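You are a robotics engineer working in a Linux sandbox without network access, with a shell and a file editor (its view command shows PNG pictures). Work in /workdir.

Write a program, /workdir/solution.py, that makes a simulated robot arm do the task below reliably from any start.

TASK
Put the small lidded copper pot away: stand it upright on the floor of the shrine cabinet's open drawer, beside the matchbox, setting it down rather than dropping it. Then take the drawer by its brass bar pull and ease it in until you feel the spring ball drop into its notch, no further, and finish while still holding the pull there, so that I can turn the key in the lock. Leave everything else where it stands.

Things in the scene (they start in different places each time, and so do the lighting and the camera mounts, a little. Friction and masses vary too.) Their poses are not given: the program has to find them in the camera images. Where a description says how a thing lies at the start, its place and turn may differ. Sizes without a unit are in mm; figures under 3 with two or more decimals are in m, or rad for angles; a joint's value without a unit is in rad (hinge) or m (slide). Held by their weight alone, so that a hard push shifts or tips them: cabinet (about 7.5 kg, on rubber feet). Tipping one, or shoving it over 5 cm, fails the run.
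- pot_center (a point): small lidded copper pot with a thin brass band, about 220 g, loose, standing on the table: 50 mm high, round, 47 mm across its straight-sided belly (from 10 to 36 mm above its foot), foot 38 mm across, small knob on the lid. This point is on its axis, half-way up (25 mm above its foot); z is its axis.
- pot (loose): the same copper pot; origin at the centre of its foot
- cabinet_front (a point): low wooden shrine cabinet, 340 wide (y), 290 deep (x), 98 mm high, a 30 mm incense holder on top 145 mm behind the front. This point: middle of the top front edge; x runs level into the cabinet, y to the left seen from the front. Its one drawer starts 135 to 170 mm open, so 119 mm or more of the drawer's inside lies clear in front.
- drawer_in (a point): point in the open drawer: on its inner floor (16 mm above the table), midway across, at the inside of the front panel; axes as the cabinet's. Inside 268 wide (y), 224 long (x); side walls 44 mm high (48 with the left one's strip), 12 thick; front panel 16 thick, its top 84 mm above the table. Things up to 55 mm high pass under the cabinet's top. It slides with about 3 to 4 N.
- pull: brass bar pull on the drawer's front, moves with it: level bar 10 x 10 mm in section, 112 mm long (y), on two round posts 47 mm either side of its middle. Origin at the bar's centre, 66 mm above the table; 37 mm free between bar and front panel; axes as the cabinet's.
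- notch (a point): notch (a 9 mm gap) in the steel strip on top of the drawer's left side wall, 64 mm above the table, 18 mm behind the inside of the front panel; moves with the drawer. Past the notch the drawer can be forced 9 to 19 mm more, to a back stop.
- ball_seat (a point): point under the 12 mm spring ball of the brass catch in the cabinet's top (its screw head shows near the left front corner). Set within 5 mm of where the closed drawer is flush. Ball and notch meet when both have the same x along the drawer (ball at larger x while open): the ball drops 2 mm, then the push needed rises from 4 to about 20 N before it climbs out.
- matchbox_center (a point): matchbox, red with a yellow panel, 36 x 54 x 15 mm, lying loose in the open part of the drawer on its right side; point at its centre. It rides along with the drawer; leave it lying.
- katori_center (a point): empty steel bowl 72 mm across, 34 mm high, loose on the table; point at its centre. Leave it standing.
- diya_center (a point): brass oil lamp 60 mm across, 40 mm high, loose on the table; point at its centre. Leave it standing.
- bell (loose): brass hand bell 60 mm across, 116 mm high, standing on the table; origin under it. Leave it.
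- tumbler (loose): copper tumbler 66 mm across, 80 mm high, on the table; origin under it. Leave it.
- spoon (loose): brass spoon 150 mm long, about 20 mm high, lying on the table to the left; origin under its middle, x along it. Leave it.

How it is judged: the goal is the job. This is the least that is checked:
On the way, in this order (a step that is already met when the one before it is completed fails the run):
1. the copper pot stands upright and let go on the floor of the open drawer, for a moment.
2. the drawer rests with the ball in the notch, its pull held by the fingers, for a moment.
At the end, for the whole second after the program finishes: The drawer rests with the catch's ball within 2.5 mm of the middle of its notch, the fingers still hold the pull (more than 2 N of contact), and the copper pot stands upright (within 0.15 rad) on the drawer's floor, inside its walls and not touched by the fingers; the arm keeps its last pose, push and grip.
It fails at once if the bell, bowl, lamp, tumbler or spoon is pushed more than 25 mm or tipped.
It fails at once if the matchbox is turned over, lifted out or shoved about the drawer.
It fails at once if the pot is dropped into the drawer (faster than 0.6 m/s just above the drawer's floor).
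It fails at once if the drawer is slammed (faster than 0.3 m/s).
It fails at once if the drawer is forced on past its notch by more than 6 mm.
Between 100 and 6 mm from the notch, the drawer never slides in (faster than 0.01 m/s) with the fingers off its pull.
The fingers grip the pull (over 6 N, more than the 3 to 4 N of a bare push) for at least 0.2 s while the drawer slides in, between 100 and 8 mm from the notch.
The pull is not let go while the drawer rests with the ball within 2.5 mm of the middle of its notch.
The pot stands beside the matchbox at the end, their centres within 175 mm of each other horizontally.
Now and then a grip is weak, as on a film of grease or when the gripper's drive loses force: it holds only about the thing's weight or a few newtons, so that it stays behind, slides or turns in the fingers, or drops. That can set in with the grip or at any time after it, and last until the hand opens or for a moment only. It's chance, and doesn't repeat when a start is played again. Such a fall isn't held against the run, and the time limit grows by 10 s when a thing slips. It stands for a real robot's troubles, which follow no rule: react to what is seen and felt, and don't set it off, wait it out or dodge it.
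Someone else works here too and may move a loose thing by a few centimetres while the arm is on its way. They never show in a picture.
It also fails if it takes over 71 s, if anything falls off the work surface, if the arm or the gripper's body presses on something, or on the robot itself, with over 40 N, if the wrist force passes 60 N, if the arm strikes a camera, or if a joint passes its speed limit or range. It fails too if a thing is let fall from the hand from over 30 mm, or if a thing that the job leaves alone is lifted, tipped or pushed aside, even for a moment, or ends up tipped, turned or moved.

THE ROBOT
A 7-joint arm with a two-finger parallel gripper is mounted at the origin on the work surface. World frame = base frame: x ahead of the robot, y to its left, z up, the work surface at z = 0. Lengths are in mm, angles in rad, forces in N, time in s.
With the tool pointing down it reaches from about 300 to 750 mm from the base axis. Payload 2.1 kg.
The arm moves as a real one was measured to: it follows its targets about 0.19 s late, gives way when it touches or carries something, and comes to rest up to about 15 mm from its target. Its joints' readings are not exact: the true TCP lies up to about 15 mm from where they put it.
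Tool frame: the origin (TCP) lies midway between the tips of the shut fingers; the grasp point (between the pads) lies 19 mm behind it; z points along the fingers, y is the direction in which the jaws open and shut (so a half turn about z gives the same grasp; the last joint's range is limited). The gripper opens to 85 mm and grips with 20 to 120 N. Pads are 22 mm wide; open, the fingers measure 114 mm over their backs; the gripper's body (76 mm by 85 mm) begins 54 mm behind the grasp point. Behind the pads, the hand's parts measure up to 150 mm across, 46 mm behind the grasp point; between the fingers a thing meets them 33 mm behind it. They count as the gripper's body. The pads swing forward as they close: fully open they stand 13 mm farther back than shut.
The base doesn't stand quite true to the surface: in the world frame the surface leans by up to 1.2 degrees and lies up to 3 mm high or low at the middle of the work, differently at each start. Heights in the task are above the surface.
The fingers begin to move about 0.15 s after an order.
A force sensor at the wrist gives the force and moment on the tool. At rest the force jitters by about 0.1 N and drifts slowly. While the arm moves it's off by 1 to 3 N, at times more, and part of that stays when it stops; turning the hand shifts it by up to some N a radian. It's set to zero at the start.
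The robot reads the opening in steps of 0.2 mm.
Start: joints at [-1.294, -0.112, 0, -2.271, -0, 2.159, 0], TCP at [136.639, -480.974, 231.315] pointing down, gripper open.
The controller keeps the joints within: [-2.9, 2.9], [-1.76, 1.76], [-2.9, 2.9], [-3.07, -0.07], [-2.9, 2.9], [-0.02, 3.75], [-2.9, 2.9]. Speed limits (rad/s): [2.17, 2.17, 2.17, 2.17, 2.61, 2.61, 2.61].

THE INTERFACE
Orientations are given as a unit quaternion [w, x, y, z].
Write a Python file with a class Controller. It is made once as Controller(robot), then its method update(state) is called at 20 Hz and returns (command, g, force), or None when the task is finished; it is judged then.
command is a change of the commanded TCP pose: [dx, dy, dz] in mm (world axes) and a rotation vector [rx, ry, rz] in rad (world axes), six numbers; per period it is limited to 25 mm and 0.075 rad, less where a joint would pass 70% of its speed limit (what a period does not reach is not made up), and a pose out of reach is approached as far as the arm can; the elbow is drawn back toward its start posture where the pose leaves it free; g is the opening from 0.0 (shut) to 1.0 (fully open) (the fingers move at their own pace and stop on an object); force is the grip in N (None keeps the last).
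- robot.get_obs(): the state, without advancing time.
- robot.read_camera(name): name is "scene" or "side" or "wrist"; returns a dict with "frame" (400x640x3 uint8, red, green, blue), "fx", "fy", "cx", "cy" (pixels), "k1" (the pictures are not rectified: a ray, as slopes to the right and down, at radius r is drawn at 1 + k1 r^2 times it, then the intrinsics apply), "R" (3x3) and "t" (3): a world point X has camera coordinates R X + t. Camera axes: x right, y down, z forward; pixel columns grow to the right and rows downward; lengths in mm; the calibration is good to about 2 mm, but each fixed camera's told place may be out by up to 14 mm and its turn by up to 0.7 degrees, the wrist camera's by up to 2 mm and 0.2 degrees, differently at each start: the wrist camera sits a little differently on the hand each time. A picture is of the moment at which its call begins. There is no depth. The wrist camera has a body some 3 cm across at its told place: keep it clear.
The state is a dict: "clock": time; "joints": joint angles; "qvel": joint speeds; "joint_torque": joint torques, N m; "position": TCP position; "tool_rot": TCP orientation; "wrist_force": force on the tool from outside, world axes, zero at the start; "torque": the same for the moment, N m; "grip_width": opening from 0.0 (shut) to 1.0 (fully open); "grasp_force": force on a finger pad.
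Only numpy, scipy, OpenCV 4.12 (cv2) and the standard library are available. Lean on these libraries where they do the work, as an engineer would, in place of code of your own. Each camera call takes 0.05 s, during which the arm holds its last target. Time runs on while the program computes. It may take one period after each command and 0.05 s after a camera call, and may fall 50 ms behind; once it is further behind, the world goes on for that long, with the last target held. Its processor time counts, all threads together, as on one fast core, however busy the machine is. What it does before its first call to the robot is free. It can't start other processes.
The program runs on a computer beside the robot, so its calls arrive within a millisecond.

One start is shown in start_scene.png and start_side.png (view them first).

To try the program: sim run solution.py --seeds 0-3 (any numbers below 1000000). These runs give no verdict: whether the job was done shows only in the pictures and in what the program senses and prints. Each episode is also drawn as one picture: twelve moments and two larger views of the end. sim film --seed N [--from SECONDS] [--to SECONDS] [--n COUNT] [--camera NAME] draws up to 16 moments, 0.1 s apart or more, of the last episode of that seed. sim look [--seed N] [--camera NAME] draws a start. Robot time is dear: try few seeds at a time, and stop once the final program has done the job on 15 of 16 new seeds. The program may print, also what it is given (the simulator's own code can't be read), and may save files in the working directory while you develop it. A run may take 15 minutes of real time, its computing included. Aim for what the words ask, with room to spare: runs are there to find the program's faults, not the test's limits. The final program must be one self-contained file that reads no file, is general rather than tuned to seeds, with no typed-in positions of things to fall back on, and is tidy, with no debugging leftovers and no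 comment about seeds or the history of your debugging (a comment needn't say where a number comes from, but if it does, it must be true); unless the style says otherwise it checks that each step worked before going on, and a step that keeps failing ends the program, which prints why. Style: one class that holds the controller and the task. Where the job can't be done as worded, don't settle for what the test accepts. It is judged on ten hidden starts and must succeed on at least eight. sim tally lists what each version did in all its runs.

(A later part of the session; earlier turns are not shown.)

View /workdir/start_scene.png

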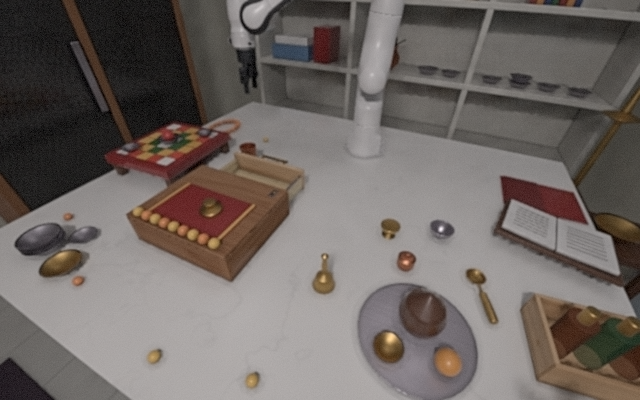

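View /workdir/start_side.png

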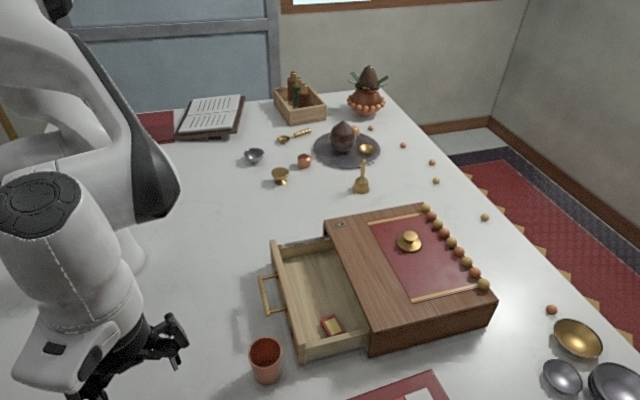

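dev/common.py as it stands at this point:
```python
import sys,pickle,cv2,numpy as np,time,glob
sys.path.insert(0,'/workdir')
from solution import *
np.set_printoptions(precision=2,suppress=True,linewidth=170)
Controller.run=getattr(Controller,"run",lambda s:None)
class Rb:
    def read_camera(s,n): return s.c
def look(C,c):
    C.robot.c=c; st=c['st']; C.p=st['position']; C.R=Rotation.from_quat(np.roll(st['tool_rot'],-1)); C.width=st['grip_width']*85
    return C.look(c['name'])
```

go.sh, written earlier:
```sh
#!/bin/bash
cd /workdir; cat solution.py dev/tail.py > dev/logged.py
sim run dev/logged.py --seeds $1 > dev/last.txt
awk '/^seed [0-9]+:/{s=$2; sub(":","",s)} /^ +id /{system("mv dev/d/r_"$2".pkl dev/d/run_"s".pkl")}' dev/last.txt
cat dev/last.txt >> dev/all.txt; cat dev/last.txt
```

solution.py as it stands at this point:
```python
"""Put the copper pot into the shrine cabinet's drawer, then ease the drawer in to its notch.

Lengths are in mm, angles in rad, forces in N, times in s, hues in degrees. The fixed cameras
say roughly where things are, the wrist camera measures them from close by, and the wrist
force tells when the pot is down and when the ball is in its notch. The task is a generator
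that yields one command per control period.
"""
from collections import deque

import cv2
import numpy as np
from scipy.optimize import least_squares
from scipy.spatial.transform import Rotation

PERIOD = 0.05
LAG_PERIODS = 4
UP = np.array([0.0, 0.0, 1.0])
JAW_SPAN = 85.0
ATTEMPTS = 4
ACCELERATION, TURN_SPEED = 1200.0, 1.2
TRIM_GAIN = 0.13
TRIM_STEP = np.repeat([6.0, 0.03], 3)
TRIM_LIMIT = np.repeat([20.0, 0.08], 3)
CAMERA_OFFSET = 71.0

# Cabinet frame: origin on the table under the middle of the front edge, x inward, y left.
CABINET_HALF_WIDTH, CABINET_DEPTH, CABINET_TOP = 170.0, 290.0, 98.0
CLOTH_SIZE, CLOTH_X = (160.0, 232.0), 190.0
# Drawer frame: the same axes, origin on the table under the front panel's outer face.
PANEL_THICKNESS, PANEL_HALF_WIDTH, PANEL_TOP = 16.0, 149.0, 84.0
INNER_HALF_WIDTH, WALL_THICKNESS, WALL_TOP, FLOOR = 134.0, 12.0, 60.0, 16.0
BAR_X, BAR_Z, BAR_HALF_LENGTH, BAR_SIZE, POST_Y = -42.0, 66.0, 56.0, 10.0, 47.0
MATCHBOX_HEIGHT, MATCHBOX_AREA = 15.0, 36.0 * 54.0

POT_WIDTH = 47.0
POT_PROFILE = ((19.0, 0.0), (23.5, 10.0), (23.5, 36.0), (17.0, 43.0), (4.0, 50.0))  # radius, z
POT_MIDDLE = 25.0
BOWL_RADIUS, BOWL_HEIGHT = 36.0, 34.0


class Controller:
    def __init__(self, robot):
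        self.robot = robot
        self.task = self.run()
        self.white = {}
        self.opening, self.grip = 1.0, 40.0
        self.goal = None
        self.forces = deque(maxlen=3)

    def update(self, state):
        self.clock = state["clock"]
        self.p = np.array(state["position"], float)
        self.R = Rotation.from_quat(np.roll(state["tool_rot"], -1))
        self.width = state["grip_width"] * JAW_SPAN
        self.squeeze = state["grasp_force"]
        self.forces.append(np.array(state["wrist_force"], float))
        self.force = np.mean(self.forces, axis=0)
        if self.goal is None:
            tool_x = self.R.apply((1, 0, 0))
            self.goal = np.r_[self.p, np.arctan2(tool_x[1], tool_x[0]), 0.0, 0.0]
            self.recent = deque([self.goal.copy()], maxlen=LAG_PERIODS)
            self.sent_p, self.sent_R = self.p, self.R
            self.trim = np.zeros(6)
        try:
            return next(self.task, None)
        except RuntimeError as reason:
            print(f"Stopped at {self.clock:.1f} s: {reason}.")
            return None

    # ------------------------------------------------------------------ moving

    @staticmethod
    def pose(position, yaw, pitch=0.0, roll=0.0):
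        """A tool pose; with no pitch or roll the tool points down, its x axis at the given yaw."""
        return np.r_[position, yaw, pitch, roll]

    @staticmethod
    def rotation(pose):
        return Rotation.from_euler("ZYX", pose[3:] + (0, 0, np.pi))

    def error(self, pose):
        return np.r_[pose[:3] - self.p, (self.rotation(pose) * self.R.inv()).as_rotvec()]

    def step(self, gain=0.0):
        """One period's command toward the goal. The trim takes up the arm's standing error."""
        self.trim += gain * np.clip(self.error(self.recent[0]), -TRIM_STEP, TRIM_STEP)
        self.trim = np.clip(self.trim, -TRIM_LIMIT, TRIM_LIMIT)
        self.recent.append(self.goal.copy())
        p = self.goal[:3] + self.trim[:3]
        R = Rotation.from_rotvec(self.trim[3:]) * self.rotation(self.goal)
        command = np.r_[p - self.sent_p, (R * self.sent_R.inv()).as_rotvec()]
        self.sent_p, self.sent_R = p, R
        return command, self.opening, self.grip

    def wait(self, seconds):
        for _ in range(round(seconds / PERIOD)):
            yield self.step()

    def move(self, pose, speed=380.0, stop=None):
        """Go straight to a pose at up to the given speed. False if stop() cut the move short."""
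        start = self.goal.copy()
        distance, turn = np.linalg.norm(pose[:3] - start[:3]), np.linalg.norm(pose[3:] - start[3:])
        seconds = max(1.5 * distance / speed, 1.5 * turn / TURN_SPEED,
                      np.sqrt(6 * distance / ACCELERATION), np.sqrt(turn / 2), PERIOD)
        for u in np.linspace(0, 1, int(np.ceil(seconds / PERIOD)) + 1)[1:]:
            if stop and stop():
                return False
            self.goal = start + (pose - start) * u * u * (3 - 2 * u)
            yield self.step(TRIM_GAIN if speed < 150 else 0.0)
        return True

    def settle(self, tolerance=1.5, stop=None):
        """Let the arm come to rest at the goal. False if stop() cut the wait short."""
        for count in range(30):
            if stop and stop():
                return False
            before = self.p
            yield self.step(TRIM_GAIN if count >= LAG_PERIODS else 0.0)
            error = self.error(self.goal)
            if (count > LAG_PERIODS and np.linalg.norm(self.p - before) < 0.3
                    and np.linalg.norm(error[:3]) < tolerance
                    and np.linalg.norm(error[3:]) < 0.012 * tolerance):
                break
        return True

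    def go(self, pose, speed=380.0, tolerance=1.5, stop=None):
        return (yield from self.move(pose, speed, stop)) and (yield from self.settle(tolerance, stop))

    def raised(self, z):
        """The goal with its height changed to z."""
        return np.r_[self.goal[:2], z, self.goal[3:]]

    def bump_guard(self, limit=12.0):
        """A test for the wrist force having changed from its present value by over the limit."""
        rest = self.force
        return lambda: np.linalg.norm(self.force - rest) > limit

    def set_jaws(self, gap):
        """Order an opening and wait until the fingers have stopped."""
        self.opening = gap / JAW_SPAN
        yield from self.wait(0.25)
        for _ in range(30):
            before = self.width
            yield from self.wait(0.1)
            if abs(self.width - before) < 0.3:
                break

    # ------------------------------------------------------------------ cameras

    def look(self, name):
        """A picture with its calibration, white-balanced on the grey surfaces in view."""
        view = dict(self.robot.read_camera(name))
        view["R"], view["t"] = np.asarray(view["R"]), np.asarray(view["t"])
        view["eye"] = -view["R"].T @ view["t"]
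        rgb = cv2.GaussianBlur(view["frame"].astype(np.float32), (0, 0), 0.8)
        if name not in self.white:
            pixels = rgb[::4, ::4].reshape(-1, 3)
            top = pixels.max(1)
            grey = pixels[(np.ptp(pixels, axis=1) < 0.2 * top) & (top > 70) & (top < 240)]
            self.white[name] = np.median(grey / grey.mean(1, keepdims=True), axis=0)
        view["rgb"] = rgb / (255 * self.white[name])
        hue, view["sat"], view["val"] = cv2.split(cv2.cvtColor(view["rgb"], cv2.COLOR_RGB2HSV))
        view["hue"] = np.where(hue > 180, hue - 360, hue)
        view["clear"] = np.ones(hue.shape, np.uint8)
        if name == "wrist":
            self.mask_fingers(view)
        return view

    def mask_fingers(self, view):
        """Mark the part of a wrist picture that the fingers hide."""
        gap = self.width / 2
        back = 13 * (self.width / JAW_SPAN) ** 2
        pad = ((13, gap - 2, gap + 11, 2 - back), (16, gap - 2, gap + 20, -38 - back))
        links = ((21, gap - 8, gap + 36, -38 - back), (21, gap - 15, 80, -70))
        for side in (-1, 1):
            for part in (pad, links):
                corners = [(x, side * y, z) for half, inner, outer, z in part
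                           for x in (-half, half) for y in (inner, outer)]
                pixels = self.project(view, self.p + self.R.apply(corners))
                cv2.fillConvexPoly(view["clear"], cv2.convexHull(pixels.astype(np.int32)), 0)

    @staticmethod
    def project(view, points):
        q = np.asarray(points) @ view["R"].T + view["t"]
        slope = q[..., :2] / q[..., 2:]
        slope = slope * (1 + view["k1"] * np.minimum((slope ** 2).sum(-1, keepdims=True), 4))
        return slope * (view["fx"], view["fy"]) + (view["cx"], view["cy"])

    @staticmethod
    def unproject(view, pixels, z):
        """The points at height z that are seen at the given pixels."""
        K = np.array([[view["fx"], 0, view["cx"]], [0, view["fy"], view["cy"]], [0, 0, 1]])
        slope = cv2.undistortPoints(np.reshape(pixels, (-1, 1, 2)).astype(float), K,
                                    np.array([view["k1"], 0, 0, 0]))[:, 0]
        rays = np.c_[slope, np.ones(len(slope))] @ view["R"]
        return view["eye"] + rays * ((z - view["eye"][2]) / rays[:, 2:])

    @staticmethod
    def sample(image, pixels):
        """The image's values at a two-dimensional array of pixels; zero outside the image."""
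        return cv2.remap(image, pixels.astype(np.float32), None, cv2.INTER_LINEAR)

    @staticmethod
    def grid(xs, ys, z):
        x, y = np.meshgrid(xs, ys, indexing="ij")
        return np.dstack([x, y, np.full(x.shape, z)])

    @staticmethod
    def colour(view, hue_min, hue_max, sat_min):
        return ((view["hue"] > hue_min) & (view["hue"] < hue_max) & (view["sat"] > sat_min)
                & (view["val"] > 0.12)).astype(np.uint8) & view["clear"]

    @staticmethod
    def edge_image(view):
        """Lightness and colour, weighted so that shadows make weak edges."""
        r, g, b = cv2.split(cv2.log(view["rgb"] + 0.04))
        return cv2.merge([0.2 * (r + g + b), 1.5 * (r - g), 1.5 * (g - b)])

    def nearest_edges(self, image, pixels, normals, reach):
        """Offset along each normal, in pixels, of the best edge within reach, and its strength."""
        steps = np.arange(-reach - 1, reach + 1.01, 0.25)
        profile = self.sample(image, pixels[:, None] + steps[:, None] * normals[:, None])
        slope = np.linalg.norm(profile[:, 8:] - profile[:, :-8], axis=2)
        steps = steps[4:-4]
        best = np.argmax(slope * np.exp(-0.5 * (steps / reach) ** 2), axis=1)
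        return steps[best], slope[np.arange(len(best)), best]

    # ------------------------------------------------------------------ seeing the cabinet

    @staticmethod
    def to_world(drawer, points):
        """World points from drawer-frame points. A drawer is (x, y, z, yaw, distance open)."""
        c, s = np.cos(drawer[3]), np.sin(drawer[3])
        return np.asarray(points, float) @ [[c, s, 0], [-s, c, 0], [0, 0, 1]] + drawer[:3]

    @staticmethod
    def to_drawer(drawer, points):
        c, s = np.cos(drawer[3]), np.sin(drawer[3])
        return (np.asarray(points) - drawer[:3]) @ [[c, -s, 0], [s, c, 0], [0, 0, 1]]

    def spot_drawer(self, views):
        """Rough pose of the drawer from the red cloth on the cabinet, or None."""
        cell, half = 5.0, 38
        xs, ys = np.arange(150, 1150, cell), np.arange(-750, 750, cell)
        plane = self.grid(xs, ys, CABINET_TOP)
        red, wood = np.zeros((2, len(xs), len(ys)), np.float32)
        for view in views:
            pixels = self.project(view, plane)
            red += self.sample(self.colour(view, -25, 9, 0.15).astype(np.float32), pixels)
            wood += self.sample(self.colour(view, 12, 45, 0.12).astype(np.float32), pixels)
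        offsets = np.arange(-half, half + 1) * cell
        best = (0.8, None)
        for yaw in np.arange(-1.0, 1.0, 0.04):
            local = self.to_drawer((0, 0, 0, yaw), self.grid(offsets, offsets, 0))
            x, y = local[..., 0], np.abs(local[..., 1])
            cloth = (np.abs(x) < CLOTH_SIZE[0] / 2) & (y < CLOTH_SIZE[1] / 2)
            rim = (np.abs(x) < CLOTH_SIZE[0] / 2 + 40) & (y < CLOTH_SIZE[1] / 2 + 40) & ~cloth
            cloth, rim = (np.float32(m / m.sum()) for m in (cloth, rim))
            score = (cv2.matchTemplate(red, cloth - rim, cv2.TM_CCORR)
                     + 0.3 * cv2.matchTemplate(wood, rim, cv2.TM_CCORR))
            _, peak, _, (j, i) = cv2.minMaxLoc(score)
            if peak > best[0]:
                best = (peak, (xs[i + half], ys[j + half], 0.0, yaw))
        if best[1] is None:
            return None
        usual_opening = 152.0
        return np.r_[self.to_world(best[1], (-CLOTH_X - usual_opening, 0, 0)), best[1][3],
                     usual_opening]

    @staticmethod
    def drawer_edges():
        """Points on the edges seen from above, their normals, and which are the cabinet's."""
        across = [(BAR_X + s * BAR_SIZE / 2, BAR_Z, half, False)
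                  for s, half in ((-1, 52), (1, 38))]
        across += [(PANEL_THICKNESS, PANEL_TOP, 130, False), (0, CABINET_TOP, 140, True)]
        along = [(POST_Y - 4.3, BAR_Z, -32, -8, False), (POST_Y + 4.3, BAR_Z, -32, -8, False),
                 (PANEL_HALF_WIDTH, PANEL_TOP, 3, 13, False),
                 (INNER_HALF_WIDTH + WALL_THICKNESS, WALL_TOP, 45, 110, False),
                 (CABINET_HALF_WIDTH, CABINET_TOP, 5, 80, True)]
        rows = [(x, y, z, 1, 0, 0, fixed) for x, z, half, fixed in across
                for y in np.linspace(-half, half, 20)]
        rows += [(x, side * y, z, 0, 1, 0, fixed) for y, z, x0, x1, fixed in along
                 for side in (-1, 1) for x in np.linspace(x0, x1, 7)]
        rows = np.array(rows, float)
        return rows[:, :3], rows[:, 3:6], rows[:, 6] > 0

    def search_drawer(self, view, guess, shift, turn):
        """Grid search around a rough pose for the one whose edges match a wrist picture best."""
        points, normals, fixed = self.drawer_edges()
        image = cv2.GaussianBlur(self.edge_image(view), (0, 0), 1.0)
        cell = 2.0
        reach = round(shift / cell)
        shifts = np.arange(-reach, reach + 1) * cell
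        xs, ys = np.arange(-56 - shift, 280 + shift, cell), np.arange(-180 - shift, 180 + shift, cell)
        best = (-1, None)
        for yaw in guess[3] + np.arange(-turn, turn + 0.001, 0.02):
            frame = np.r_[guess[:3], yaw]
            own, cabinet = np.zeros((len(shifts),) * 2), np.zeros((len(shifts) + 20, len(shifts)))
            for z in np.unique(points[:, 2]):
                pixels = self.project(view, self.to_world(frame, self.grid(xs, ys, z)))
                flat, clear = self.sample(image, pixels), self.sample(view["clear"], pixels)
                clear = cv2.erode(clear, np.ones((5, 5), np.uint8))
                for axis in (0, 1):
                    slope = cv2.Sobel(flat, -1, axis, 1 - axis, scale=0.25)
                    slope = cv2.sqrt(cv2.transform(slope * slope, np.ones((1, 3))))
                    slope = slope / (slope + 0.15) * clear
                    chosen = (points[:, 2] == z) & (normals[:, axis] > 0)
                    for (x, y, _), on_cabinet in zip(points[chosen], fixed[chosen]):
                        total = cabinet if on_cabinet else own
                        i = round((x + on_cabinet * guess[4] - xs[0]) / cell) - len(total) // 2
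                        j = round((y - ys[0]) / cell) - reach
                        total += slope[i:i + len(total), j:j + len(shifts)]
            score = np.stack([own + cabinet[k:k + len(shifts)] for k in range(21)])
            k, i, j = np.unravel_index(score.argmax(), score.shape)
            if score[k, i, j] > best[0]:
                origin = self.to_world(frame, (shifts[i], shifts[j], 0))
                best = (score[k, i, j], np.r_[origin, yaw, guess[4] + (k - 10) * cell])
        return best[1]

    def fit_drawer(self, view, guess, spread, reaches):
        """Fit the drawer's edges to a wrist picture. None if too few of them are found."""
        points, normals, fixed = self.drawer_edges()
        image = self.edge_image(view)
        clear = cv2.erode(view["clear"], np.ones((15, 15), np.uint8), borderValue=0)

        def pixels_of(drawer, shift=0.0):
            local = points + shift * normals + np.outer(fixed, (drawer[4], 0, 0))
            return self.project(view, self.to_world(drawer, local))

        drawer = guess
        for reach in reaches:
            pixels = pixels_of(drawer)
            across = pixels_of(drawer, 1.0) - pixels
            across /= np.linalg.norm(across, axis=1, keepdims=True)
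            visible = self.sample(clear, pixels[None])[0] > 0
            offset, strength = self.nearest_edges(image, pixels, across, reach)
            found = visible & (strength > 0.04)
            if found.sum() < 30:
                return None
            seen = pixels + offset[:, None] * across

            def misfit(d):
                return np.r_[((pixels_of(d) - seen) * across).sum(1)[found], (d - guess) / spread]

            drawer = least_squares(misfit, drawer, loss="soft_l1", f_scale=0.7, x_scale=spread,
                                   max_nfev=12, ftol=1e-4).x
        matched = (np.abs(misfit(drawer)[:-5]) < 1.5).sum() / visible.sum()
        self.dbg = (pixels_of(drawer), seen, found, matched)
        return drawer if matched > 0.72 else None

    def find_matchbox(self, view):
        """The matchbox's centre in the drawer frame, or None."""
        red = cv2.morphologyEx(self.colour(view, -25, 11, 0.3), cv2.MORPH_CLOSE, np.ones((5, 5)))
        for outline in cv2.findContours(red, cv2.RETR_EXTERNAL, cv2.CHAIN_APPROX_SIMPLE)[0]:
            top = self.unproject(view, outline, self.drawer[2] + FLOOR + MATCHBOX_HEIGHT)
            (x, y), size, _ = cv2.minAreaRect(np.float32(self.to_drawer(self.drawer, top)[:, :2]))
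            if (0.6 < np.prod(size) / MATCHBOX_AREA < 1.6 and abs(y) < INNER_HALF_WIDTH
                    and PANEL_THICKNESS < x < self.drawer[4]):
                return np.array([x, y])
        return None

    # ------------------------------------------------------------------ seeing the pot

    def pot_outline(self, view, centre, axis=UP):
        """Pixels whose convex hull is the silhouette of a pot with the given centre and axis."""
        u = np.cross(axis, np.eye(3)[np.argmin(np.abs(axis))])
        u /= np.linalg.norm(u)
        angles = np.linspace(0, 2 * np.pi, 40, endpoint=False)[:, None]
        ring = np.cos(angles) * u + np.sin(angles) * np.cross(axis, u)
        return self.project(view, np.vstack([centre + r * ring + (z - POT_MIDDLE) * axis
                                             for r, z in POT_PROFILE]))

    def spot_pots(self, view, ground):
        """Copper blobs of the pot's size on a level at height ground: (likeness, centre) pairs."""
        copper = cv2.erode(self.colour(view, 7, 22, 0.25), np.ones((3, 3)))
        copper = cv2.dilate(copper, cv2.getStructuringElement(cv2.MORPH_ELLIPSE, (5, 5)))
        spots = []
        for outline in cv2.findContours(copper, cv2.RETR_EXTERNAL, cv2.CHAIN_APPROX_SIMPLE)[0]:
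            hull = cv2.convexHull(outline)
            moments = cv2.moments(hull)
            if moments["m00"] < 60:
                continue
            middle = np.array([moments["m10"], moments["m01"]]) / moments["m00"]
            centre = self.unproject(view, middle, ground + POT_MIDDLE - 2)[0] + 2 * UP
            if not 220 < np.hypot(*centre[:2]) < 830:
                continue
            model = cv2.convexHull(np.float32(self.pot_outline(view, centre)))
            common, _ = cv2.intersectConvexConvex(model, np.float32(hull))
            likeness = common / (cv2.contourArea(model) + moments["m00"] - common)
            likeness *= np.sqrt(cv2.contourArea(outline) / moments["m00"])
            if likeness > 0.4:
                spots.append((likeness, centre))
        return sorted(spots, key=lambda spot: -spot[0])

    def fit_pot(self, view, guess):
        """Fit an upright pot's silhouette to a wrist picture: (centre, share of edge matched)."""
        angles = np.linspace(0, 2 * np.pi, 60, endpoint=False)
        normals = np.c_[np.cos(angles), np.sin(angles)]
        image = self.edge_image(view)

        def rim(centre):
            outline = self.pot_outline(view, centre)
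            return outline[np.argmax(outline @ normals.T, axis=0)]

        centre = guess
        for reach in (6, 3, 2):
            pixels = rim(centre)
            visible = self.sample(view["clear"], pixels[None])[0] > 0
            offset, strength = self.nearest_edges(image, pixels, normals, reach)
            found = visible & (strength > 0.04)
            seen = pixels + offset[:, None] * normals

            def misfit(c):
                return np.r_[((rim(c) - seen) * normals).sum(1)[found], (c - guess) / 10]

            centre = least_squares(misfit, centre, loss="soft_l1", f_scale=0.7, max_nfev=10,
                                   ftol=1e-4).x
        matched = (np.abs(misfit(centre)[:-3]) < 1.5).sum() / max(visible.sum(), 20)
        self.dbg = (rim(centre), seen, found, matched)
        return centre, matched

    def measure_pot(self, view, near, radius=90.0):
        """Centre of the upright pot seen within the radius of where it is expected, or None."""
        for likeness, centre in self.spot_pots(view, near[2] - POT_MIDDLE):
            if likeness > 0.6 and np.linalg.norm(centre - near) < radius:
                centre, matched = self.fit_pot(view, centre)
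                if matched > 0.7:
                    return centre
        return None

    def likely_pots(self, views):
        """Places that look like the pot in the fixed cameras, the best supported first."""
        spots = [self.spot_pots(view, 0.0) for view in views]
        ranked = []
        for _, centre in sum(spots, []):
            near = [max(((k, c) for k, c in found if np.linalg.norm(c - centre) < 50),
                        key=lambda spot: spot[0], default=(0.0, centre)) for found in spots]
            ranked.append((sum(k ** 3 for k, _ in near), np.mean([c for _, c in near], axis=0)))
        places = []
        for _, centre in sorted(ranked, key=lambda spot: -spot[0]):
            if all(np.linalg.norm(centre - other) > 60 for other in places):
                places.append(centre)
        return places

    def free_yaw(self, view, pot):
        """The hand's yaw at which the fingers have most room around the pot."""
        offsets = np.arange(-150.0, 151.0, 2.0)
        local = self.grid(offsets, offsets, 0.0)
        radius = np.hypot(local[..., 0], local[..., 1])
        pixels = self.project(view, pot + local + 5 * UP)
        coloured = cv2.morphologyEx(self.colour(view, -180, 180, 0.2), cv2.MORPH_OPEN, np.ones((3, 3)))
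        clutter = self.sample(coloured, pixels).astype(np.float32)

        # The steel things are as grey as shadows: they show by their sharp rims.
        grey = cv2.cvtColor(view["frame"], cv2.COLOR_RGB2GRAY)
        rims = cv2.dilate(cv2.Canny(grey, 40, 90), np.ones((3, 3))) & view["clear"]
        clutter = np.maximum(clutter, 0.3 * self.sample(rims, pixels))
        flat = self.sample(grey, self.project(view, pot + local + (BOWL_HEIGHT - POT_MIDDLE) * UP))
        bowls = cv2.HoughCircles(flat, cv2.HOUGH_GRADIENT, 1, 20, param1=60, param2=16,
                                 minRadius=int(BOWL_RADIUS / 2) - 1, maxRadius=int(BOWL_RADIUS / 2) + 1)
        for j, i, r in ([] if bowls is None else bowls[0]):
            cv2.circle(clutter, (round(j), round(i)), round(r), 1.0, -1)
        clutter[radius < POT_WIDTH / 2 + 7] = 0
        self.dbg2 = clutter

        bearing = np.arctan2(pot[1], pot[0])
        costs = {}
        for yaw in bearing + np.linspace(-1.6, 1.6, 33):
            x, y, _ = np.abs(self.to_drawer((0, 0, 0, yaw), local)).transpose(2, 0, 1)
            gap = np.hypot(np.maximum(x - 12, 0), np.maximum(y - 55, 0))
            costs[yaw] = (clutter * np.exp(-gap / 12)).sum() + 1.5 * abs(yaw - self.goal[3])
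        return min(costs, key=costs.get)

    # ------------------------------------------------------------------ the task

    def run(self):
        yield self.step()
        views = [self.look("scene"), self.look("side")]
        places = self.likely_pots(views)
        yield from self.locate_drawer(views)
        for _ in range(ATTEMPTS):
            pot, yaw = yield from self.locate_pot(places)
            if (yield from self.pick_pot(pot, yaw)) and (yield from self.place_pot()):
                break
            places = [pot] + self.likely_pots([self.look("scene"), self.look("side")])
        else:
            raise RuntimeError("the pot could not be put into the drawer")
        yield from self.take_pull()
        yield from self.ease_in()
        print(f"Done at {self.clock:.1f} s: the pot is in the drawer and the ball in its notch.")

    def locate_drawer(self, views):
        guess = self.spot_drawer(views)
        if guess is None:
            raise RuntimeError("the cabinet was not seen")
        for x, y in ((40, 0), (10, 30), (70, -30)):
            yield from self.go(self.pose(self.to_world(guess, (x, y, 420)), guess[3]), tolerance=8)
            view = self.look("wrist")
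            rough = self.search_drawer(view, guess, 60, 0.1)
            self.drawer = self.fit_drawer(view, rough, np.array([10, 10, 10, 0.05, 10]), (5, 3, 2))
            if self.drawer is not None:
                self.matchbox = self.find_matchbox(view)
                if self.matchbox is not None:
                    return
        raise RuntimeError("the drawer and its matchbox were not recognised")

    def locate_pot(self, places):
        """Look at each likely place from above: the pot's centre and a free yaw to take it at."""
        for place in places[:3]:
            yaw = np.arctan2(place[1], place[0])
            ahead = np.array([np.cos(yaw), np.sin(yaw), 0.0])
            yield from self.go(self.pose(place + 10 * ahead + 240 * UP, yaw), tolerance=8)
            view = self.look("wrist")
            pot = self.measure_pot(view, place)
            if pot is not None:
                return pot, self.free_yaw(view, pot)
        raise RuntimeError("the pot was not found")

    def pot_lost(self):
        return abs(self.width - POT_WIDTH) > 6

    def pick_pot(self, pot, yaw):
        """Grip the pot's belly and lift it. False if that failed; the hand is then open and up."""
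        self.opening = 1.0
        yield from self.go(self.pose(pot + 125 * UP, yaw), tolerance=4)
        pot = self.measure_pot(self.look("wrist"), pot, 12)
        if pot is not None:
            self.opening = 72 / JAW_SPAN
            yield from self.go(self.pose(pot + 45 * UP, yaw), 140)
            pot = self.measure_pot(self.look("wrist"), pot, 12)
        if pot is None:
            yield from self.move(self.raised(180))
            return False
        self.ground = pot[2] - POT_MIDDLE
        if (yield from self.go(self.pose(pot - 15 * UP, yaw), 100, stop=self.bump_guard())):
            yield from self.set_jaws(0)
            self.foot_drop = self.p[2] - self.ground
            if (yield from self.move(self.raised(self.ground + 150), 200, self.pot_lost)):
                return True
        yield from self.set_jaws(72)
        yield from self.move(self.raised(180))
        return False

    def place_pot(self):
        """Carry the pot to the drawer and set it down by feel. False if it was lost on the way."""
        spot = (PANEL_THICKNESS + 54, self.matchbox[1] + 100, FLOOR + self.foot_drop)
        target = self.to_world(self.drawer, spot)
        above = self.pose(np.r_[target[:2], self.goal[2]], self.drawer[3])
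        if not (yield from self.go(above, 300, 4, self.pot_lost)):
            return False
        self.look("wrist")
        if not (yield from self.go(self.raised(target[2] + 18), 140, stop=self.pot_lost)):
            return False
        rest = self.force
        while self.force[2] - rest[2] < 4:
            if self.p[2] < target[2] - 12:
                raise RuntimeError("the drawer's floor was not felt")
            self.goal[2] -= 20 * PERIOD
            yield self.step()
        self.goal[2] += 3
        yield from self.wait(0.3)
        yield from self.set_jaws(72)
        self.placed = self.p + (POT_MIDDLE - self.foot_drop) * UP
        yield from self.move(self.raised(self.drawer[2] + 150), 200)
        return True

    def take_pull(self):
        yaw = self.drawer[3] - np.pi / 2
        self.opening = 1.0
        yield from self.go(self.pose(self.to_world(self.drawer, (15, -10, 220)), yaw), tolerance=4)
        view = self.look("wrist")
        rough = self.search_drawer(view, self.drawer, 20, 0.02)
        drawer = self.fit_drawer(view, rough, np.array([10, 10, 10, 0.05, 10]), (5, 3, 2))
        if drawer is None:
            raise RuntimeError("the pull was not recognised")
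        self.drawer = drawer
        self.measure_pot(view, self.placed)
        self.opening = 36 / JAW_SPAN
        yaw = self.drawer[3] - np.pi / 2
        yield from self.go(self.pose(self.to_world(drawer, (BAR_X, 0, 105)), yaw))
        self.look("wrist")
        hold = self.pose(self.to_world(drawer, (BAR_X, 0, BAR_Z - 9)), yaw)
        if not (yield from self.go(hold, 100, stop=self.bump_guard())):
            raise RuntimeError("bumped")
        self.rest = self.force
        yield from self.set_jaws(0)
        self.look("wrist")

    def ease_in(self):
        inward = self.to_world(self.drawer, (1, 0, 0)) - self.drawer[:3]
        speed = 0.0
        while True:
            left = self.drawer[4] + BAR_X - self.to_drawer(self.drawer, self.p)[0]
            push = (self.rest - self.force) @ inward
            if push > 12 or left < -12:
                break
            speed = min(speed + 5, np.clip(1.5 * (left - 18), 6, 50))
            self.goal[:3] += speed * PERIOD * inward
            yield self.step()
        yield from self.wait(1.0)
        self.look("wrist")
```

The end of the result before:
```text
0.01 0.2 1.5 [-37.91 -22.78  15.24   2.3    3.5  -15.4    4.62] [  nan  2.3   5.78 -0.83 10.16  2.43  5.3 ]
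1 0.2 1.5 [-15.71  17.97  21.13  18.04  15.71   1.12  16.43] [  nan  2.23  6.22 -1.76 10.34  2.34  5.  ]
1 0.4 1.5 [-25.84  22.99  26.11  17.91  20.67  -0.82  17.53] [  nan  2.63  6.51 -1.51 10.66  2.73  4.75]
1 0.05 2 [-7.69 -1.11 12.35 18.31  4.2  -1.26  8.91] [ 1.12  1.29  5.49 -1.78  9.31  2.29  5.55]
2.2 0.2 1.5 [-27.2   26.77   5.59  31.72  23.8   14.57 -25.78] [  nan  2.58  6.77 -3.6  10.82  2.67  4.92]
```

```bash
cd /workdir; python3 - <<'E'
s=open('solution.py').read()
s=s.replace('''cv2.split(cv2.log(view["rgb"] + 0.04))
        return cv2.merge([0.2 * (r + g + b), 1.5 * (r - g), 1.5 * (g - b)])''','''cv2.split(view["rgb"])
        return cv2.merge([0.5 * (r + g + b), 3.3 * (r - g), 3.3 * (g - b)])''')
s=s.replace("def fit_pot(self, view, guess):","def fit_pot(self, view, guess):").replace('''        centre = guess
        for reach in (6, 3, 2):''','''        # The apparent size tells the height only from close by.
        distance = np.linalg.norm(guess - view["eye"])
        spread = np.array([10.0, 10.0, 8.0 * (200 / distance) ** 3])
        centre = guess
        for reach in (6, 3, 2):''').replace("(c - guess) / 10]","(c - guess) / spread]")
s=s.replace('''centre = least_squares(misfit, centre, loss="soft_l1", f_scale=0.7, max_nfev=10,
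                                   ftol=1e-4).x''','''centre = least_squares(misfit, centre, loss="soft_l1", f_scale=0.7, max_nfev=10,
                                   ftol=1e-4).x''')
s=s.replace('self.look("wrist"), pot, 12)','self.look("wrist"), pot, 15)')
open('solution.py','w').write(s)
E
dev/go.sh 2-3
```

```text
seed 2: ran (29.18 s, 0.18 s of it while the program computed)
  peaks (forces smoothed over 0.04 s; joint_speed as a share of its limit): {'wrist_N': 14.3, 'joint_speed': 0.3}; upsets: ['pot was moved 19 mm at 7.3 s']
  printed:
      0.1 likely_pots -> [array([604.6 , 327.81,  25.  ]), array([ 281.55, -393.25,   25.  ]), array([ 587.34, -422.96,   25.  ]), array([ 336.96, -356.21,   25.  ])] 
      0.1 spot_drawer -> [ 410.46 -239.06    0.     -0.12  152.  ] 
      2.9 fit_drawer -> [ 400.36 -267.44   -3.37   -0.14  156.78] 
      2.9 find_matchbox -> [ 86.18 -97.75] 
      6.6 fit_pot -> (array([610.11, 310.98,  21.52]), np.float64(1.0)) 
      6.6 free_yaw -> 0.8713950776936632 
      9.3 pick_pot -> False p=[611.1 311.  163. ] w=85.0 sq=0
      9.3 likely_pots -> [array([621.21, 319.46,  25.  ]), array([ 280.5 , -393.29,   25.  ]), array([ 140.99, -616.13,   25.  ]), array([ 337.09, -356.09,   25.  ])] 
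     11.3 fit_pot -> (array([628.48, 301.96,  16.2 ]), np.float64(1.0)) 
     11.3 free_yaw -> 0.8478954059957925 
     13.6 fit_pot -> (array([625.85, 308.13,  14.77]), np.float64(0.9)) 
     16.1 fit_pot -> (array([626.47, 310.92,  17.37]), np.float64(0.7166666666666667)) 
     19.0 pick_pot -> True p=[637.9 314.3 118.2] w=45.5 sq=41
    Stopped at 27.9 s: the drawer's floor was not felt.
    id 218.604
seed 3: ran (42.64 s, 0.19 s of it while the program computed)
  peaks (forces smoothed over 0.04 s; joint_speed as a share of its limit): {'wrist_N': 12.56, 'joint_speed': 0.43}; upsets: ['pot was moved 25 mm at 4.6 s']
  printed:
      0.1 likely_pots -> [array([556.48, 135.46,  25.  ]), array([ 356.46, -335.78,   25.  ]), array([ 311.24, -661.06,   25.  ]), array([ 603.58, -515.6 ,   25.  ]), array([ 450.27, -663.33,   25.  ])] 
      0.1 spot_drawer -> [ 463.27 -203.68    0.      0.04  152.  ] 
      3.0 fit_drawer -> [ 473.97 -213.18   -3.06   -0.    145.81] 
      3.0 find_matchbox -> [ 80.11 -97.37] 
      6.1 fit_pot -> (array([546.57, 157.26,  20.06]), np.float64(1.0)) 
      6.1 free_yaw -> 0.7801483444380566 
      8.4 fit_pot -> (array([546.68, 162.18,  14.07]), np.float64(1.0)) 
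     10.9 fit_pot -> (array([547.85, 166.23,  13.33]), np.float64(0.7833333333333333)) 
     14.2 pick_pot -> True p=[559.1 167.7 116.3] w=45.5 sq=41
     23.8 place_pot -> True p=[ 546.3 -210.3  142.5] w=72.1 sq=0
     26.8 fit_drawer -> [ 477.61 -208.21   -0.32    0.    144.79] 
     26.8 fit_pot -> (array([ 533.13, -216.49,   23.45]), np.float64(1.0)) 
     31.9 take_pull -> None p=[ 435.4 -208.2   56.9] w=8.5 sq=43
     41.3 ease_in -> None p=[ 578.3 -206.6   61. ] w=8.5 sq=44
    Done at 41.3 s: the pot is in the drawer and the ball in its notch.
    id 214.515
seed 2 drawn, picture: /workdir/pics/film_13_2.png
seed 3 drawn, picture: /workdir/pics/film_13_3.png
2 run
```

```bash
cd /workdir; cat > dev/show.py <<'E'
from common import *
s=sys.argv[1]; log,pics,ev,keep=pickle.load(open(f'dev/d/run_{s}.pkl','rb'))
ims=[]
for i,p in enumerate(pics):
    if p['name']!='wrist' and len(sys.argv)<3: continue
    im=p['frame'][...,::-1].copy(); cv2.putText(im,f"{i} t={p['st']['clock']:.1f}",(5,20),0,.6,(0,0,255),2); ims.append(im)
while len(ims)%3: ims.append(ims[0]*0)
cv2.imwrite('m.png',np.vstack([np.hstack(ims[i:i+3]) for i in range(0,len(ims),3)]))
E
cat > dev/tr.py <<'E'
from common import *
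s=sys.argv[1]; log,pics,ev,keep=pickle.load(open(f'dev/d/run_{s}.pkl','rb'))
a,b,k=float(sys.argv[2]),float(sys.argv[3]),int(sys.argv[4])
for l in [l for l in log if a<=l['clock']<=b][::k]:
    R=Rotation.from_quat(np.roll(l['tool_rot'],-1))
    print(f"{l['clock']:.2f}",l['position'].round(1),'err',(l['goal'][:3]-l['position']).round(1),((Controller.rotation(l['goal'])*R.inv()).as_rotvec()*1e3).round().astype(int),'trim',l['trim'][:3].round(1),'F',l['wrist_force'].round(1),f"w={l['grip_width']*85:.1f} sq={l['grasp_force']:.0f}")
E
python3 dev/show.py 3; python3 dev/tr.py 3 8 24 3
```

View /workdir/m.png

```bash
cd /workdir; python3 dev/tr.py 3 29 37 4;  python3 dev/tr.py 3 37 42 1; echo; python3 dev/tr.py 2 24 28 3
```

```text
8.04 [549.7 155.5 145.5] err [-3.1  1.8 -0.4] [12  7 -8] trim [-4.   0.   5.4] F [-1.5 -0.4 -0.1] w=85.0 sq=0
8.19 [547.9 156.  145.6] err [-1.3  1.3 -0.5] [ 9  5 -7] trim [-4.7  0.6  5.2] F [-1.6 -0.7 -0.2] w=85.0 sq=0
8.34 [546.6 156.4 145.5] err [-0.   0.8 -0.4] [ 5  3 -4] trim [-4.9  1.   5. ] F [-1.5 -0.6 -0.1] w=85.0 sq=0
8.54 [545.9 156.8 145.3] err [ 0.6  0.6 -2.9] [ 1  1 -1] trim [-4.7  1.2  4.9] F [-1.4 -0.6 -0.2] w=85.0 sq=0
8.69 [545.5 156.9 144.9] err [  1.1   1.2 -14.6] [ 1 -1  0] trim [-4.4  1.3  4.8] F [-1.3 -0.3  0.1] w=79.5 sq=0
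8.84 [543.8 156.6 141.6] err [  2.8   2.5 -29.4] [1 0 0] trim [-3.6  1.7  3.2] F [-1.7 -0.3  0.4] w=72.1 sq=0
8.99 [542.  157.2 130.6] err [  4.7   3.1 -38.6] [-1  3 -2] trim [-2.   2.3  0.9] F [-1.  -0.8  0.7] w=72.1 sq=0
9.14 [541.1 158.9 110.5] err [  5.5   2.4 -36.7] [-4  2 -4] trim [ 0.1  2.8 -1.5] F [-1.2 -0.7 -0. ] w=72.1 sq=0
9.29 [541.5 160.7  87.1] err [  5.1   1.3 -25.4] [-8 -2 -4] trim [ 2.2  3.  -3.8] F [-1.7 -0.6  0.2] w=72.1 sq=0
9.44 [541.4 161.7  66.4] err [ 5.2  0.4 -7.4] [-9 -6 -5] trim [ 3.5  3.  -5. ] F [-1.9 -0.4 -0.5] w=72.1 sq=0
9.59 [541.3 162.   54. ] err [5.4 0.2 5. ] [-9 -8 -5] trim [ 3.5  3.  -5. ] F [-1.8 -0.7 -0.6] w=72.1 sq=0
9.74 [542.3 162.3  51.9] err [ 4.4 -0.1  7.2] [-8 -7 -5] trim [ 5.4  3.  -2.7] F [-1.4 -0.6 -0.3] w=72.1 sq=0
9.89 [545.1 162.8  53.7] err [ 1.6 -0.6  5.3] [-8 -2 -6] trim [ 6.4  2.9 -0.5] F [-1.4 -0.6 -0.1] w=72.1 sq=0
10.04 [547.8 163.2  55.6] err [-1.1 -1.   3.5] [-7  4 -6] trim [6.3 2.5 1.1] F [-1.5 -0.2 -0.2] w=72.1 sq=0
10.19 [549.4 163.4  56.7] err [-2.8 -1.2  2.4] [-6  7 -6] trim [5.4 2.1 2.2] F [-1.5 -0.4 -0.1] w=72.1 sq=0
10.34 [550.  163.3  57. ] err [-3.4 -1.1  2.1] [-5  9 -7] trim [4.1 1.6 3. ] F [-1.6 -0.6 -0.2] w=72.1 sq=0
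10.49 [550.1 163.   57. ] err [-3.4 -0.8  2.1] [-3  9 -7] trim [2.8 1.3 3.8] F [-1.8 -0.6 -0. ] w=72.1 sq=0
10.64 [550.2 162.8  56.9] err [-3.5 -0.6  2.1] [-2  9 -6] trim [1.4 1.  4.6] F [-1.7 -0.5 -0.3] w=72.1 sq=0
10.79 [549.8 162.6  56.8] err [-3.1 -0.4  2.3] [ 0  8 -4] trim [0.1 0.8 5.5] F [-1.7 -0.3 -0.2] w=72.1 sq=0
10.94 [548.9 162.2  56.6] err [-2.2  0.   2. ] [ 2  5 -3] trim [-0.8  0.7  6.5] F [-1.5 -0.5 -0.2] w=72.1 sq=0
11.14 [548.1 161.8  57.4] err [-1.3  0.8 -5.3] [ 3  2 -2] trim [-1.4  0.8  7.2] F [-1.3 -0.5 -0.3] w=72.1 sq=0
11.29 [548.  161.8  57.5] err [ -1.    1.6 -17. ] [ 4  2 -2] trim [-2.  1.  7.] F [-1.5 -0.4 -0.2] w=72.1 sq=0
11.44 [546.8 161.9  55.1] err [  0.5   2.5 -28.8] [ 5 -1 -1] trim [-2.2  1.4  4.8] F [-1.5 -0.2  0.5] w=72.1 sq=0
11.59 [543.4 162.   44.9] err [  4.2   3.3 -32.2] [  8 -13  -1] trim [-1.1  2.2  2.4] F [-1.6 -0.4  0.3] w=72.1 sq=0
11.74 [542.  162.9  28.5] err [  5.7   3.  -26.1] [  7 -15  -1] trim [0.8 3.  0.1] F [-1.2  0.1 -0.5] w=72.1 sq=0
11.89 [541.4 163.9  11.7] err [  6.5   2.3 -13.4] [  4 -13  -1] trim [ 3.2  3.7 -2.2] F [-0.8 -0.3 -0.4] w=72.1 sq=0
12.04 [541.7 164.6  -0.2] err [ 6.2  1.7 -1.5] [  2 -10  -1] trim [ 3.2  3.7 -2.2] F [-1.6 -0.4 -0.9] w=72.1 sq=0
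12.19 [543.2 165.1  -4.4] err [4.7 1.1 2.8] [ 1 -8  0] trim [ 4.4  4.  -1.6] F [-1.9 -0.6  0.5] w=72.1 sq=0
12.34 [544.6 165.5  -3.7] err [3.3 0.7 2. ] [ 0 -6  1] trim [ 6.   4.4 -0.6] F [-1.6 -0.7 -0.1] w=72.1 sq=0
12.49 [547.1 166.2  -2.1] err [ 0.7 -0.   0.4] [ 0 -1  1] trim [ 6.6  4.5 -0.3] F [-1.2 -0.4 -0.1] w=72.1 sq=0
12.64 [548.5 166.6  -1.2] err [-0.7 -0.4 -0.4] [-1  2  1] trim [ 6.5  4.4 -0.4] F [-1.2 -0.5 -0.1] w=72.1 sq=0
12.79 [548.8 166.6  -1.1] err [-1.  -0.4 -0.6] [-1  2  2] trim [ 6.5  4.4 -0.4] F [-1.5 -0.5 -0.1] w=72.1 sq=0
12.94 [548.8 166.6  -1.1] err [-1.  -0.4 -0.6] [0 2 2] trim [ 6.5  4.4 -0.4] F [-1.4 -0.4 -0.2] w=59.2 sq=0
13.09 [553.5 162.7   1.1] err [-5.6  3.5 -2.8] [ 1 10  9] trim [ 6.5  4.4 -0.4] F [-0.8 -1.2  0.5] w=45.5 sq=43
13.24 [553.6 162.8   1.1] err [-5.7  3.4  5. ] [ 1 10  9] trim [ 6.5  4.4 -0.4] F [-2.2 -2.7  3.5] w=45.5 sq=44
13.39 [553.7 162.9   1.2] err [-5.8  3.4 24.9] [ 1 11  9] trim [ 6.5  4.4 -0.4] F [-2.  -2.5 -0.3] w=45.5 sq=42
13.54 [554.3 164.7   3.7] err [-6.4  1.5 49.7] [ 0 13  7] trim [ 6.5  4.4 -0.4] F [-1.9 -0.6 -4.6] w=45.5 sq=41
13.69 [556.  167.4  19.1] err [-8.1 -1.2 64.1] [ 0 13  5] trim [ 6.5  4.4 -0.4] F [-2.  -0.5 -4. ] w=45.5 sq=41
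13.84 [558.9 168.5  48.4] err [-11.1  -2.2  62.2] [ 1 15  6] trim [ 6.5  4.4 -0.4] F [-1.4 -0.8 -3.3] w=45.5 sq=41
13.99 [560.3 168.3  81.5] err [-12.5  -2.1  49.1] [ 2 18  8] trim [ 6.5  4.4 -0.4] F [-1.9 -0.4 -2.1] w=45.5 sq=41
14.14 [559.6 167.9 109.3] err [-11.7  -1.6  29.1] [ 2 20  9] trim [ 6.5  4.4 -0.4] F [-2.4 -0.4 -1.6] w=45.5 sq=41
14.29 [558.  167.5 126.1] err [-10.2  -8.   12.2] [ 2 22 -4] trim [ 6.5  4.4 -0.4] F [-1.3 -0.1 -1.8] w=45.5 sq=41
14.44 [557.4 166.4 130.5] err [ -9.8 -25.4   7.8] [  2  21 -39] trim [ 6.5  4.4 -0.4] F [-1.6  0.4 -2.4] w=45.5 sq=41
14.59 [558.5 157.  129.3] err [-11.2 -44.2   9. ] [  4  17 -78] trim [ 6.5  4.4 -0.4] F [-1.4  0.4 -2.5] w=45.5 sq=41
14.74 [560.  134.6 126.9] err [-13.1 -57.4  11.4] [   7   10 -109] trim [ 6.5  4.4 -0.4] F [-1.9  1.7 -2.6] w=45.5 sq=41
14.89 [560.7 100.4 126. ] err [-14.1 -64.   12.3] [  10    4 -130] trim [ 6.5  4.4 -0.4] F [-1.4 -0.2 -2.5] w=45.5 sq=41
15.04 [560.1  59.5 126.7] err [-14.  -66.8  11.6] [  11   -1 -142] trim [ 6.5  4.4 -0.4] F [-1.8 -0.5 -3. ] w=45.5 sq=41
15.19 [558.4  15.3 127.8] err [-12.8 -67.2  10.5] [  11   -4 -147] trim [ 6.5  4.4 -0.4] F [-0.7  0.1 -2.2] w=45.5 sq=41
15.34 [556.3 -29.8 128.6] err [-11.1 -65.1   9.8] [  10   -4 -146] trim [ 6.5  4.4 -0.4] F [-1.4  0.3 -3.1] w=45.5 sq=41
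15.49 [552.4 -73.9 129.1] err [ -7.6 -60.3   9.3] [   9   -4 -136] trim [ 6.5  4.4 -0.4] F [-0.5 -0.3 -2.2] w=45.5 sq=41
15.64 [ 546.4 -114.3  130.1] err [ -2.  -53.3   8.2] [   6   -1 -120] trim [ 6.5  4.4 -0.4] F [-0.4 -0.2 -2.4] w=45.5 sq=41
15.79 [ 543.1 -149.7  132.8] err [  1.1 -43.2   5.5] [  6   7 -96] trim [ 6.5  4.4 -0.4] F [-0.7 -0.3 -3.2] w=45.5 sq=41
15.94 [ 542.5 -178.5  133.9] err [  1.5 -29.2   4.4] [  7  14 -65] trim [ 6.5  4.4 -0.4] F [-0.8 -0.9 -2.8] w=45.5 sq=41
16.09 [ 542.5 -198.5  133.2] err [  1.5 -12.2   5.1] [  8  15 -28] trim [ 6.5  4.4 -0.4] F [-1.8 -0.7 -3.3] w=45.5 sq=41
16.24 [ 543.  -208.7  132.2] err [ 1.  -2.   6.2] [ 9 13 -7] trim [ 6.5  4.4 -0.4] F [-0.8 -0.8 -2.5] w=45.5 sq=41
16.39 [ 544.2 -209.3  131.5] err [-0.2 -1.5  6.9] [ 8 12 -1] trim [6.6 3.9 2. ] F [-1.2 -0.2 -2.7] w=45.5 sq=41
16.54 [ 545.1 -206.8  132.2] err [-1.2 -4.   6.2] [ 4 10  0] trim [6.2 2.7 4.3] F [-1.   0.2 -2.8] w=45.5 sq=41
16.69 [ 545.8 -206.5  134.2] err [-1.8 -4.2  4.1] [0 7 1] trim [5.6 1.  6.2] F [-1.1  0.  -2.7] w=45.5 sq=41
16.84 [ 545.9 -208.1  136.3] err [-1.9 -2.6  2. ] [-4  5  5] trim [ 4.8 -0.2  7.3] F [-0.7  0.4 -3. ] w=45.5 sq=41
16.99 [ 545.8 -209.5  137.6] err [-1.8 -1.2  0.8] [-7  4  8] trim [ 4.1 -0.8  7.7] F [-0.9  0.  -2.7] w=45.5 sq=41
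17.19 [ 545.8 -209.7  137.9] err [-1.8 -1.  -2. ] [-11   3   9] trim [ 3.4 -1.2  7.9] F [-0.8  0.3 -2.6] w=45.5 sq=41
17.34 [ 545.9 -209.1  137.7] err [ -1.9  -1.6 -12.9] [-12   3   9] trim [ 2.7 -1.8  8. ] F [-0.9  0.2 -2.6] w=45.5 sq=41
17.49 [ 545.  -208.7  134.9] err [ -1.1  -2.1 -27.3] [-13  -2   6] trim [ 2.1 -2.5  6.6] F [-0.8  0.2 -2.5] w=45.5 sq=41
17.64 [ 543.3 -208.8  124.2] err [  0.7  -1.9 -36.6] [-13 -12   3] trim [ 2.2 -3.3  4.3] F [-0.8  0.1 -1.8] w=45.5 sq=41
17.79 [ 543.1 -210.   104.4] err [  0.9  -0.7 -36.2] [ -8 -14   2] trim [ 2.5 -3.8  1.9] F [-0.5  0.6 -2.1] w=45.5 sq=41
17.94 [ 542.7 -210.7   80.2] err [  1.3   0.  -27.6] [ -3 -13   2] trim [ 3.  -3.8 -0.4] F [-1.1  0.2 -3. ] w=45.5 sq=41
18.09 [ 542.5 -211.1   58.1] err [  1.5   0.4 -13.8] [  2 -11   1] trim [ 3.5 -3.7 -1.4] F [-1.6  0.3 -2.9] w=45.5 sq=41
18.24 [ 542.8 -211.4   42.4] err [1.1 0.7 1.3] [ 4 -9  0] trim [ 3.7 -3.7 -1.3] F [-0.3  0.3 -3.6] w=45.5 sq=41
18.39 [ 543.3 -211.4   35.9] err [0.7 0.7 7.8] [ 4 -6  0] trim [ 3.8 -3.6 -0.5] F [-1.1 -0.  -3.3] w=45.5 sq=41
18.54 [ 544.  -211.4   35.7] err [0.  0.7 8. ] [ 3 -3  1] trim [ 3.9 -3.3  1.9] F [-0.9  0.1 -2.4] w=45.5 sq=41
18.69 [ 544.4 -211.2   35.7] err [-0.4  0.5  8. ] [ 2 -2  1] trim [ 3.8 -3.1  4.2] F [-1.   0.2 -2.7] w=45.5 sq=41
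18.84 [ 544.6 -211.1   35.9] err [-0.6  0.4  7.8] [ 1 -1  1] trim [ 3.6 -2.9  6.5] F [-1.1  0.2 -2.8] w=45.5 sq=41
18.99 [ 545.3 -211.3   37.3] err [-1.3  0.6  6.4] [ 1  2 -1] trim [ 3.2 -2.7  8.9] F [-0.9  0.2 -2.8] w=45.5 sq=41
19.14 [ 546.4 -211.7   39.7] err [-2.4  1.   4. ] [ 2  6 -2] trim [ 2.4 -2.4 10.8] F [-0.9  0.1 -3.1] w=45.5 sq=41
19.29 [ 547.5 -212.1   42.1] err [-3.5  1.4  1.6] [ 3 10 -3] trim [ 1.2 -1.9 11.7] F [-0.9 -0.  -2.7] w=45.5 sq=41
19.44 [ 548.2 -212.4   43.6] err [-4.2  1.6  0.1] [ 4 12 -5] trim [-0.4 -1.3 11.9] F [-1.1  0.1 -2.5] w=45.5 sq=41
19.59 [ 548.4 -212.5   44.1] err [-4.4  1.8 -0.4] [ 4 13 -5] trim [-2.1 -0.6 11.8] F [-0.8  0.  -2.6] w=45.5 sq=41
19.74 [ 547.7 -212.2   43.8] err [-3.7  1.5 -2.1] [ 3 10 -4] trim [-2.7 -0.4 11.7] F [-0.8  0.1 -2.6] w=45.5 sq=41
19.89 [ 546.9 -211.8   43.4] err [-2.9  1.1 -4.7] [ 2  7 -3] trim [-2.7 -0.4 11.7] F [-0.8  0.  -2.6] w=45.5 sq=41
20.04 [ 545.9 -211.3   42.6] err [-1.9  0.6 -6.9] [ 1  6 -3] trim [-2.7 -0.4 11.7] F [-1.   0.1 -2.6] w=45.5 sq=41
20.19 [ 544.3 -210.7   41.5] err [-0.4  0.  -8.8] [ 0  3 -2] trim [-2.7 -0.4 11.7] F [-0.9  0.  -2.8] w=45.5 sq=41
20.34 [ 542.8 -210.1   40.3] err [  1.2  -0.6 -10.6] [-2  0 -2] trim [-2.7 -0.4 11.7] F [-1.1  0.2 -2.7] w=45.5 sq=41
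20.49 [ 541.3 -209.5   39. ] err [  2.7  -1.2 -12.3] [-3 -3 -2] trim [-2.7 -0.4 11.7] F [-1.   0.  -2.4] w=45.5 sq=41
20.64 [ 540.2 -209.1   37. ] err [  3.8  -1.6 -13.3] [-4 -6 -2] trim [-2.7 -0.4 11.7] F [-0.9  0.1 -2.6] w=45.5 sq=41
20.79 [ 538.8 -208.6   34.2] err [  5.2  -2.1 -13.5] [ -6 -11  -2] trim [-2.7 -0.4 11.7] F [-1.  -0.1 -2.9] w=45.5 sq=41
20.94 [ 538.1 -208.4   31.2] err [  5.8  -2.3 -13.5] [ -7 -13  -2] trim [-2.7 -0.4 11.7] F [-0.8  0.3 -2.4] w=45.5 sq=41
21.09 [ 537.9 -208.3   28.2] err [  6.1  -2.4 -13.5] [ -7 -13  -2] trim [-2.7 -0.4 11.7] F [-1.1 -0.1 -2.8] w=45.5 sq=41
21.24 [ 537.7 -208.3   25.2] err [  6.2  -2.4 -13.5] [ -7 -13  -2] trim [-2.7 -0.4 11.7] F [-1.1  0.4 -2.5] w=45.5 sq=41
21.39 [ 537.6 -208.3   22.2] err [  6.4  -2.4 -13.5] [ -7 -13  -2] trim [-2.7 -0.4 11.7] F [-1.1  0.2 -2.5] w=45.5 sq=41
21.54 [ 537.4 -208.2   19.2] err [  6.6  -2.5 -13.5] [ -6 -13  -2] trim [-2.7 -0.4 11.7] F [-1.3  0.2 -2.7] w=45.5 sq=41
21.69 [ 537.2 -208.2   16.2] err [  6.8  -2.5 -13.5] [ -6 -13  -2] trim [-2.7 -0.4 11.7] F [-0.9  0.3 -2.4] w=45.5 sq=41
21.84 [ 537.2 -208.2   15.1] err [  6.7  -2.5 -11.4] [ -6 -13  -1] trim [-2.7 -0.4 11.7] F [-2.9  1.   2.7] w=45.5 sq=44
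21.99 [ 537.2 -208.2   15.1] err [  6.8  -2.5 -11.4] [ -6 -13  -1] trim [-2.7 -0.4 11.7] F [-2.8  1.1  2.9] w=45.5 sq=44
22.14 [ 537.2 -208.2   15.1] err [  6.8  -2.5 -11.4] [ -6 -13  -1] trim [-2.7 -0.4 11.7] F [-2.8  0.9  3. ] w=45.5 sq=44
22.29 [ 537.2 -208.2   15. ] err [  6.8  -2.5 -11.4] [ -6 -13  -1] trim [-2.7 -0.4 11.7] F [-2.9  0.9  3.3] w=45.5 sq=44
22.44 [ 538.  -208.4   15.2] err [  6.   -2.3 -11.5] [ -5 -11  -1] trim [-2.7 -0.4 11.7] F [-1.   0.2  0.1] w=65.6 sq=0
22.59 [ 538.2 -208.7   15.3] err [  5.8  -2.  -11.6] [-4 -9 -1] trim [-2.7 -0.4 11.7] F [-1.   0.1  0.2] w=72.1 sq=0
22.74 [ 538.2 -208.7   15.3] err [ 5.7 -2.  -8.2] [-4 -9 -2] trim [-2.7 -0.4 11.7] F [-0.8  0.1  0.1] w=72.1 sq=0
22.89 [ 538.2 -208.7   15.3] err [ 5.7 -2.   7.3] [-4 -9 -2] trim [-2.7 -0.4 11.7] F [-1.1  0.3 -0. ] w=72.1 sq=0
23.04 [ 540.  -209.4   18.2] err [ 4.  -1.3 28.6] [-2 -4 -2] trim [-2.7 -0.4 11.7] F [-0.7  0.3 -1.1] w=72.1 sq=0
23.19 [ 543.9 -210.6   32.4] err [ 0.1 -0.1 42.9] [ 1  5 -3] trim [-2.7 -0.4 11.7] F [-0.7  0.2 -0.9] w=72.1 sq=0
23.34 [ 546.5 -211.1   58.6] err [-2.5  0.4 45.3] [ 1  9 -3] trim [-2.7 -0.4 11.7] F [ 0.1 -0.7 -0.4] w=72.1 sq=0
23.49 [ 547.7 -211.2   90.4] err [-3.7  0.5 37.7] [ 0 12 -3] trim [-2.7 -0.4 11.7] F [-0.7  0.  -0.2] w=72.1 sq=0
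23.64 [ 547.4 -210.8  120.1] err [-3.4  0.1 23.5] [-1 14 -3] trim [-2.7 -0.4 11.7] F [-0.8  0.1  0.7] w=72.1 sq=0
23.79 [ 546.3 -210.3  142.5] err [-2.5 -0.5  4.5] [-1 16 -7] trim [-2.7 -0.4 11.7] F [-0.7  0.6  0.3] w=72.1 sq=0
23.94 [ 545.2 -209.8  153.8] err [-2.7 -1.2 -4.9] [ -1  17 -46] trim [-2.7 -0.4 11.7] F [-0.9  0.6  0.9] w=72.1 sq=0
```

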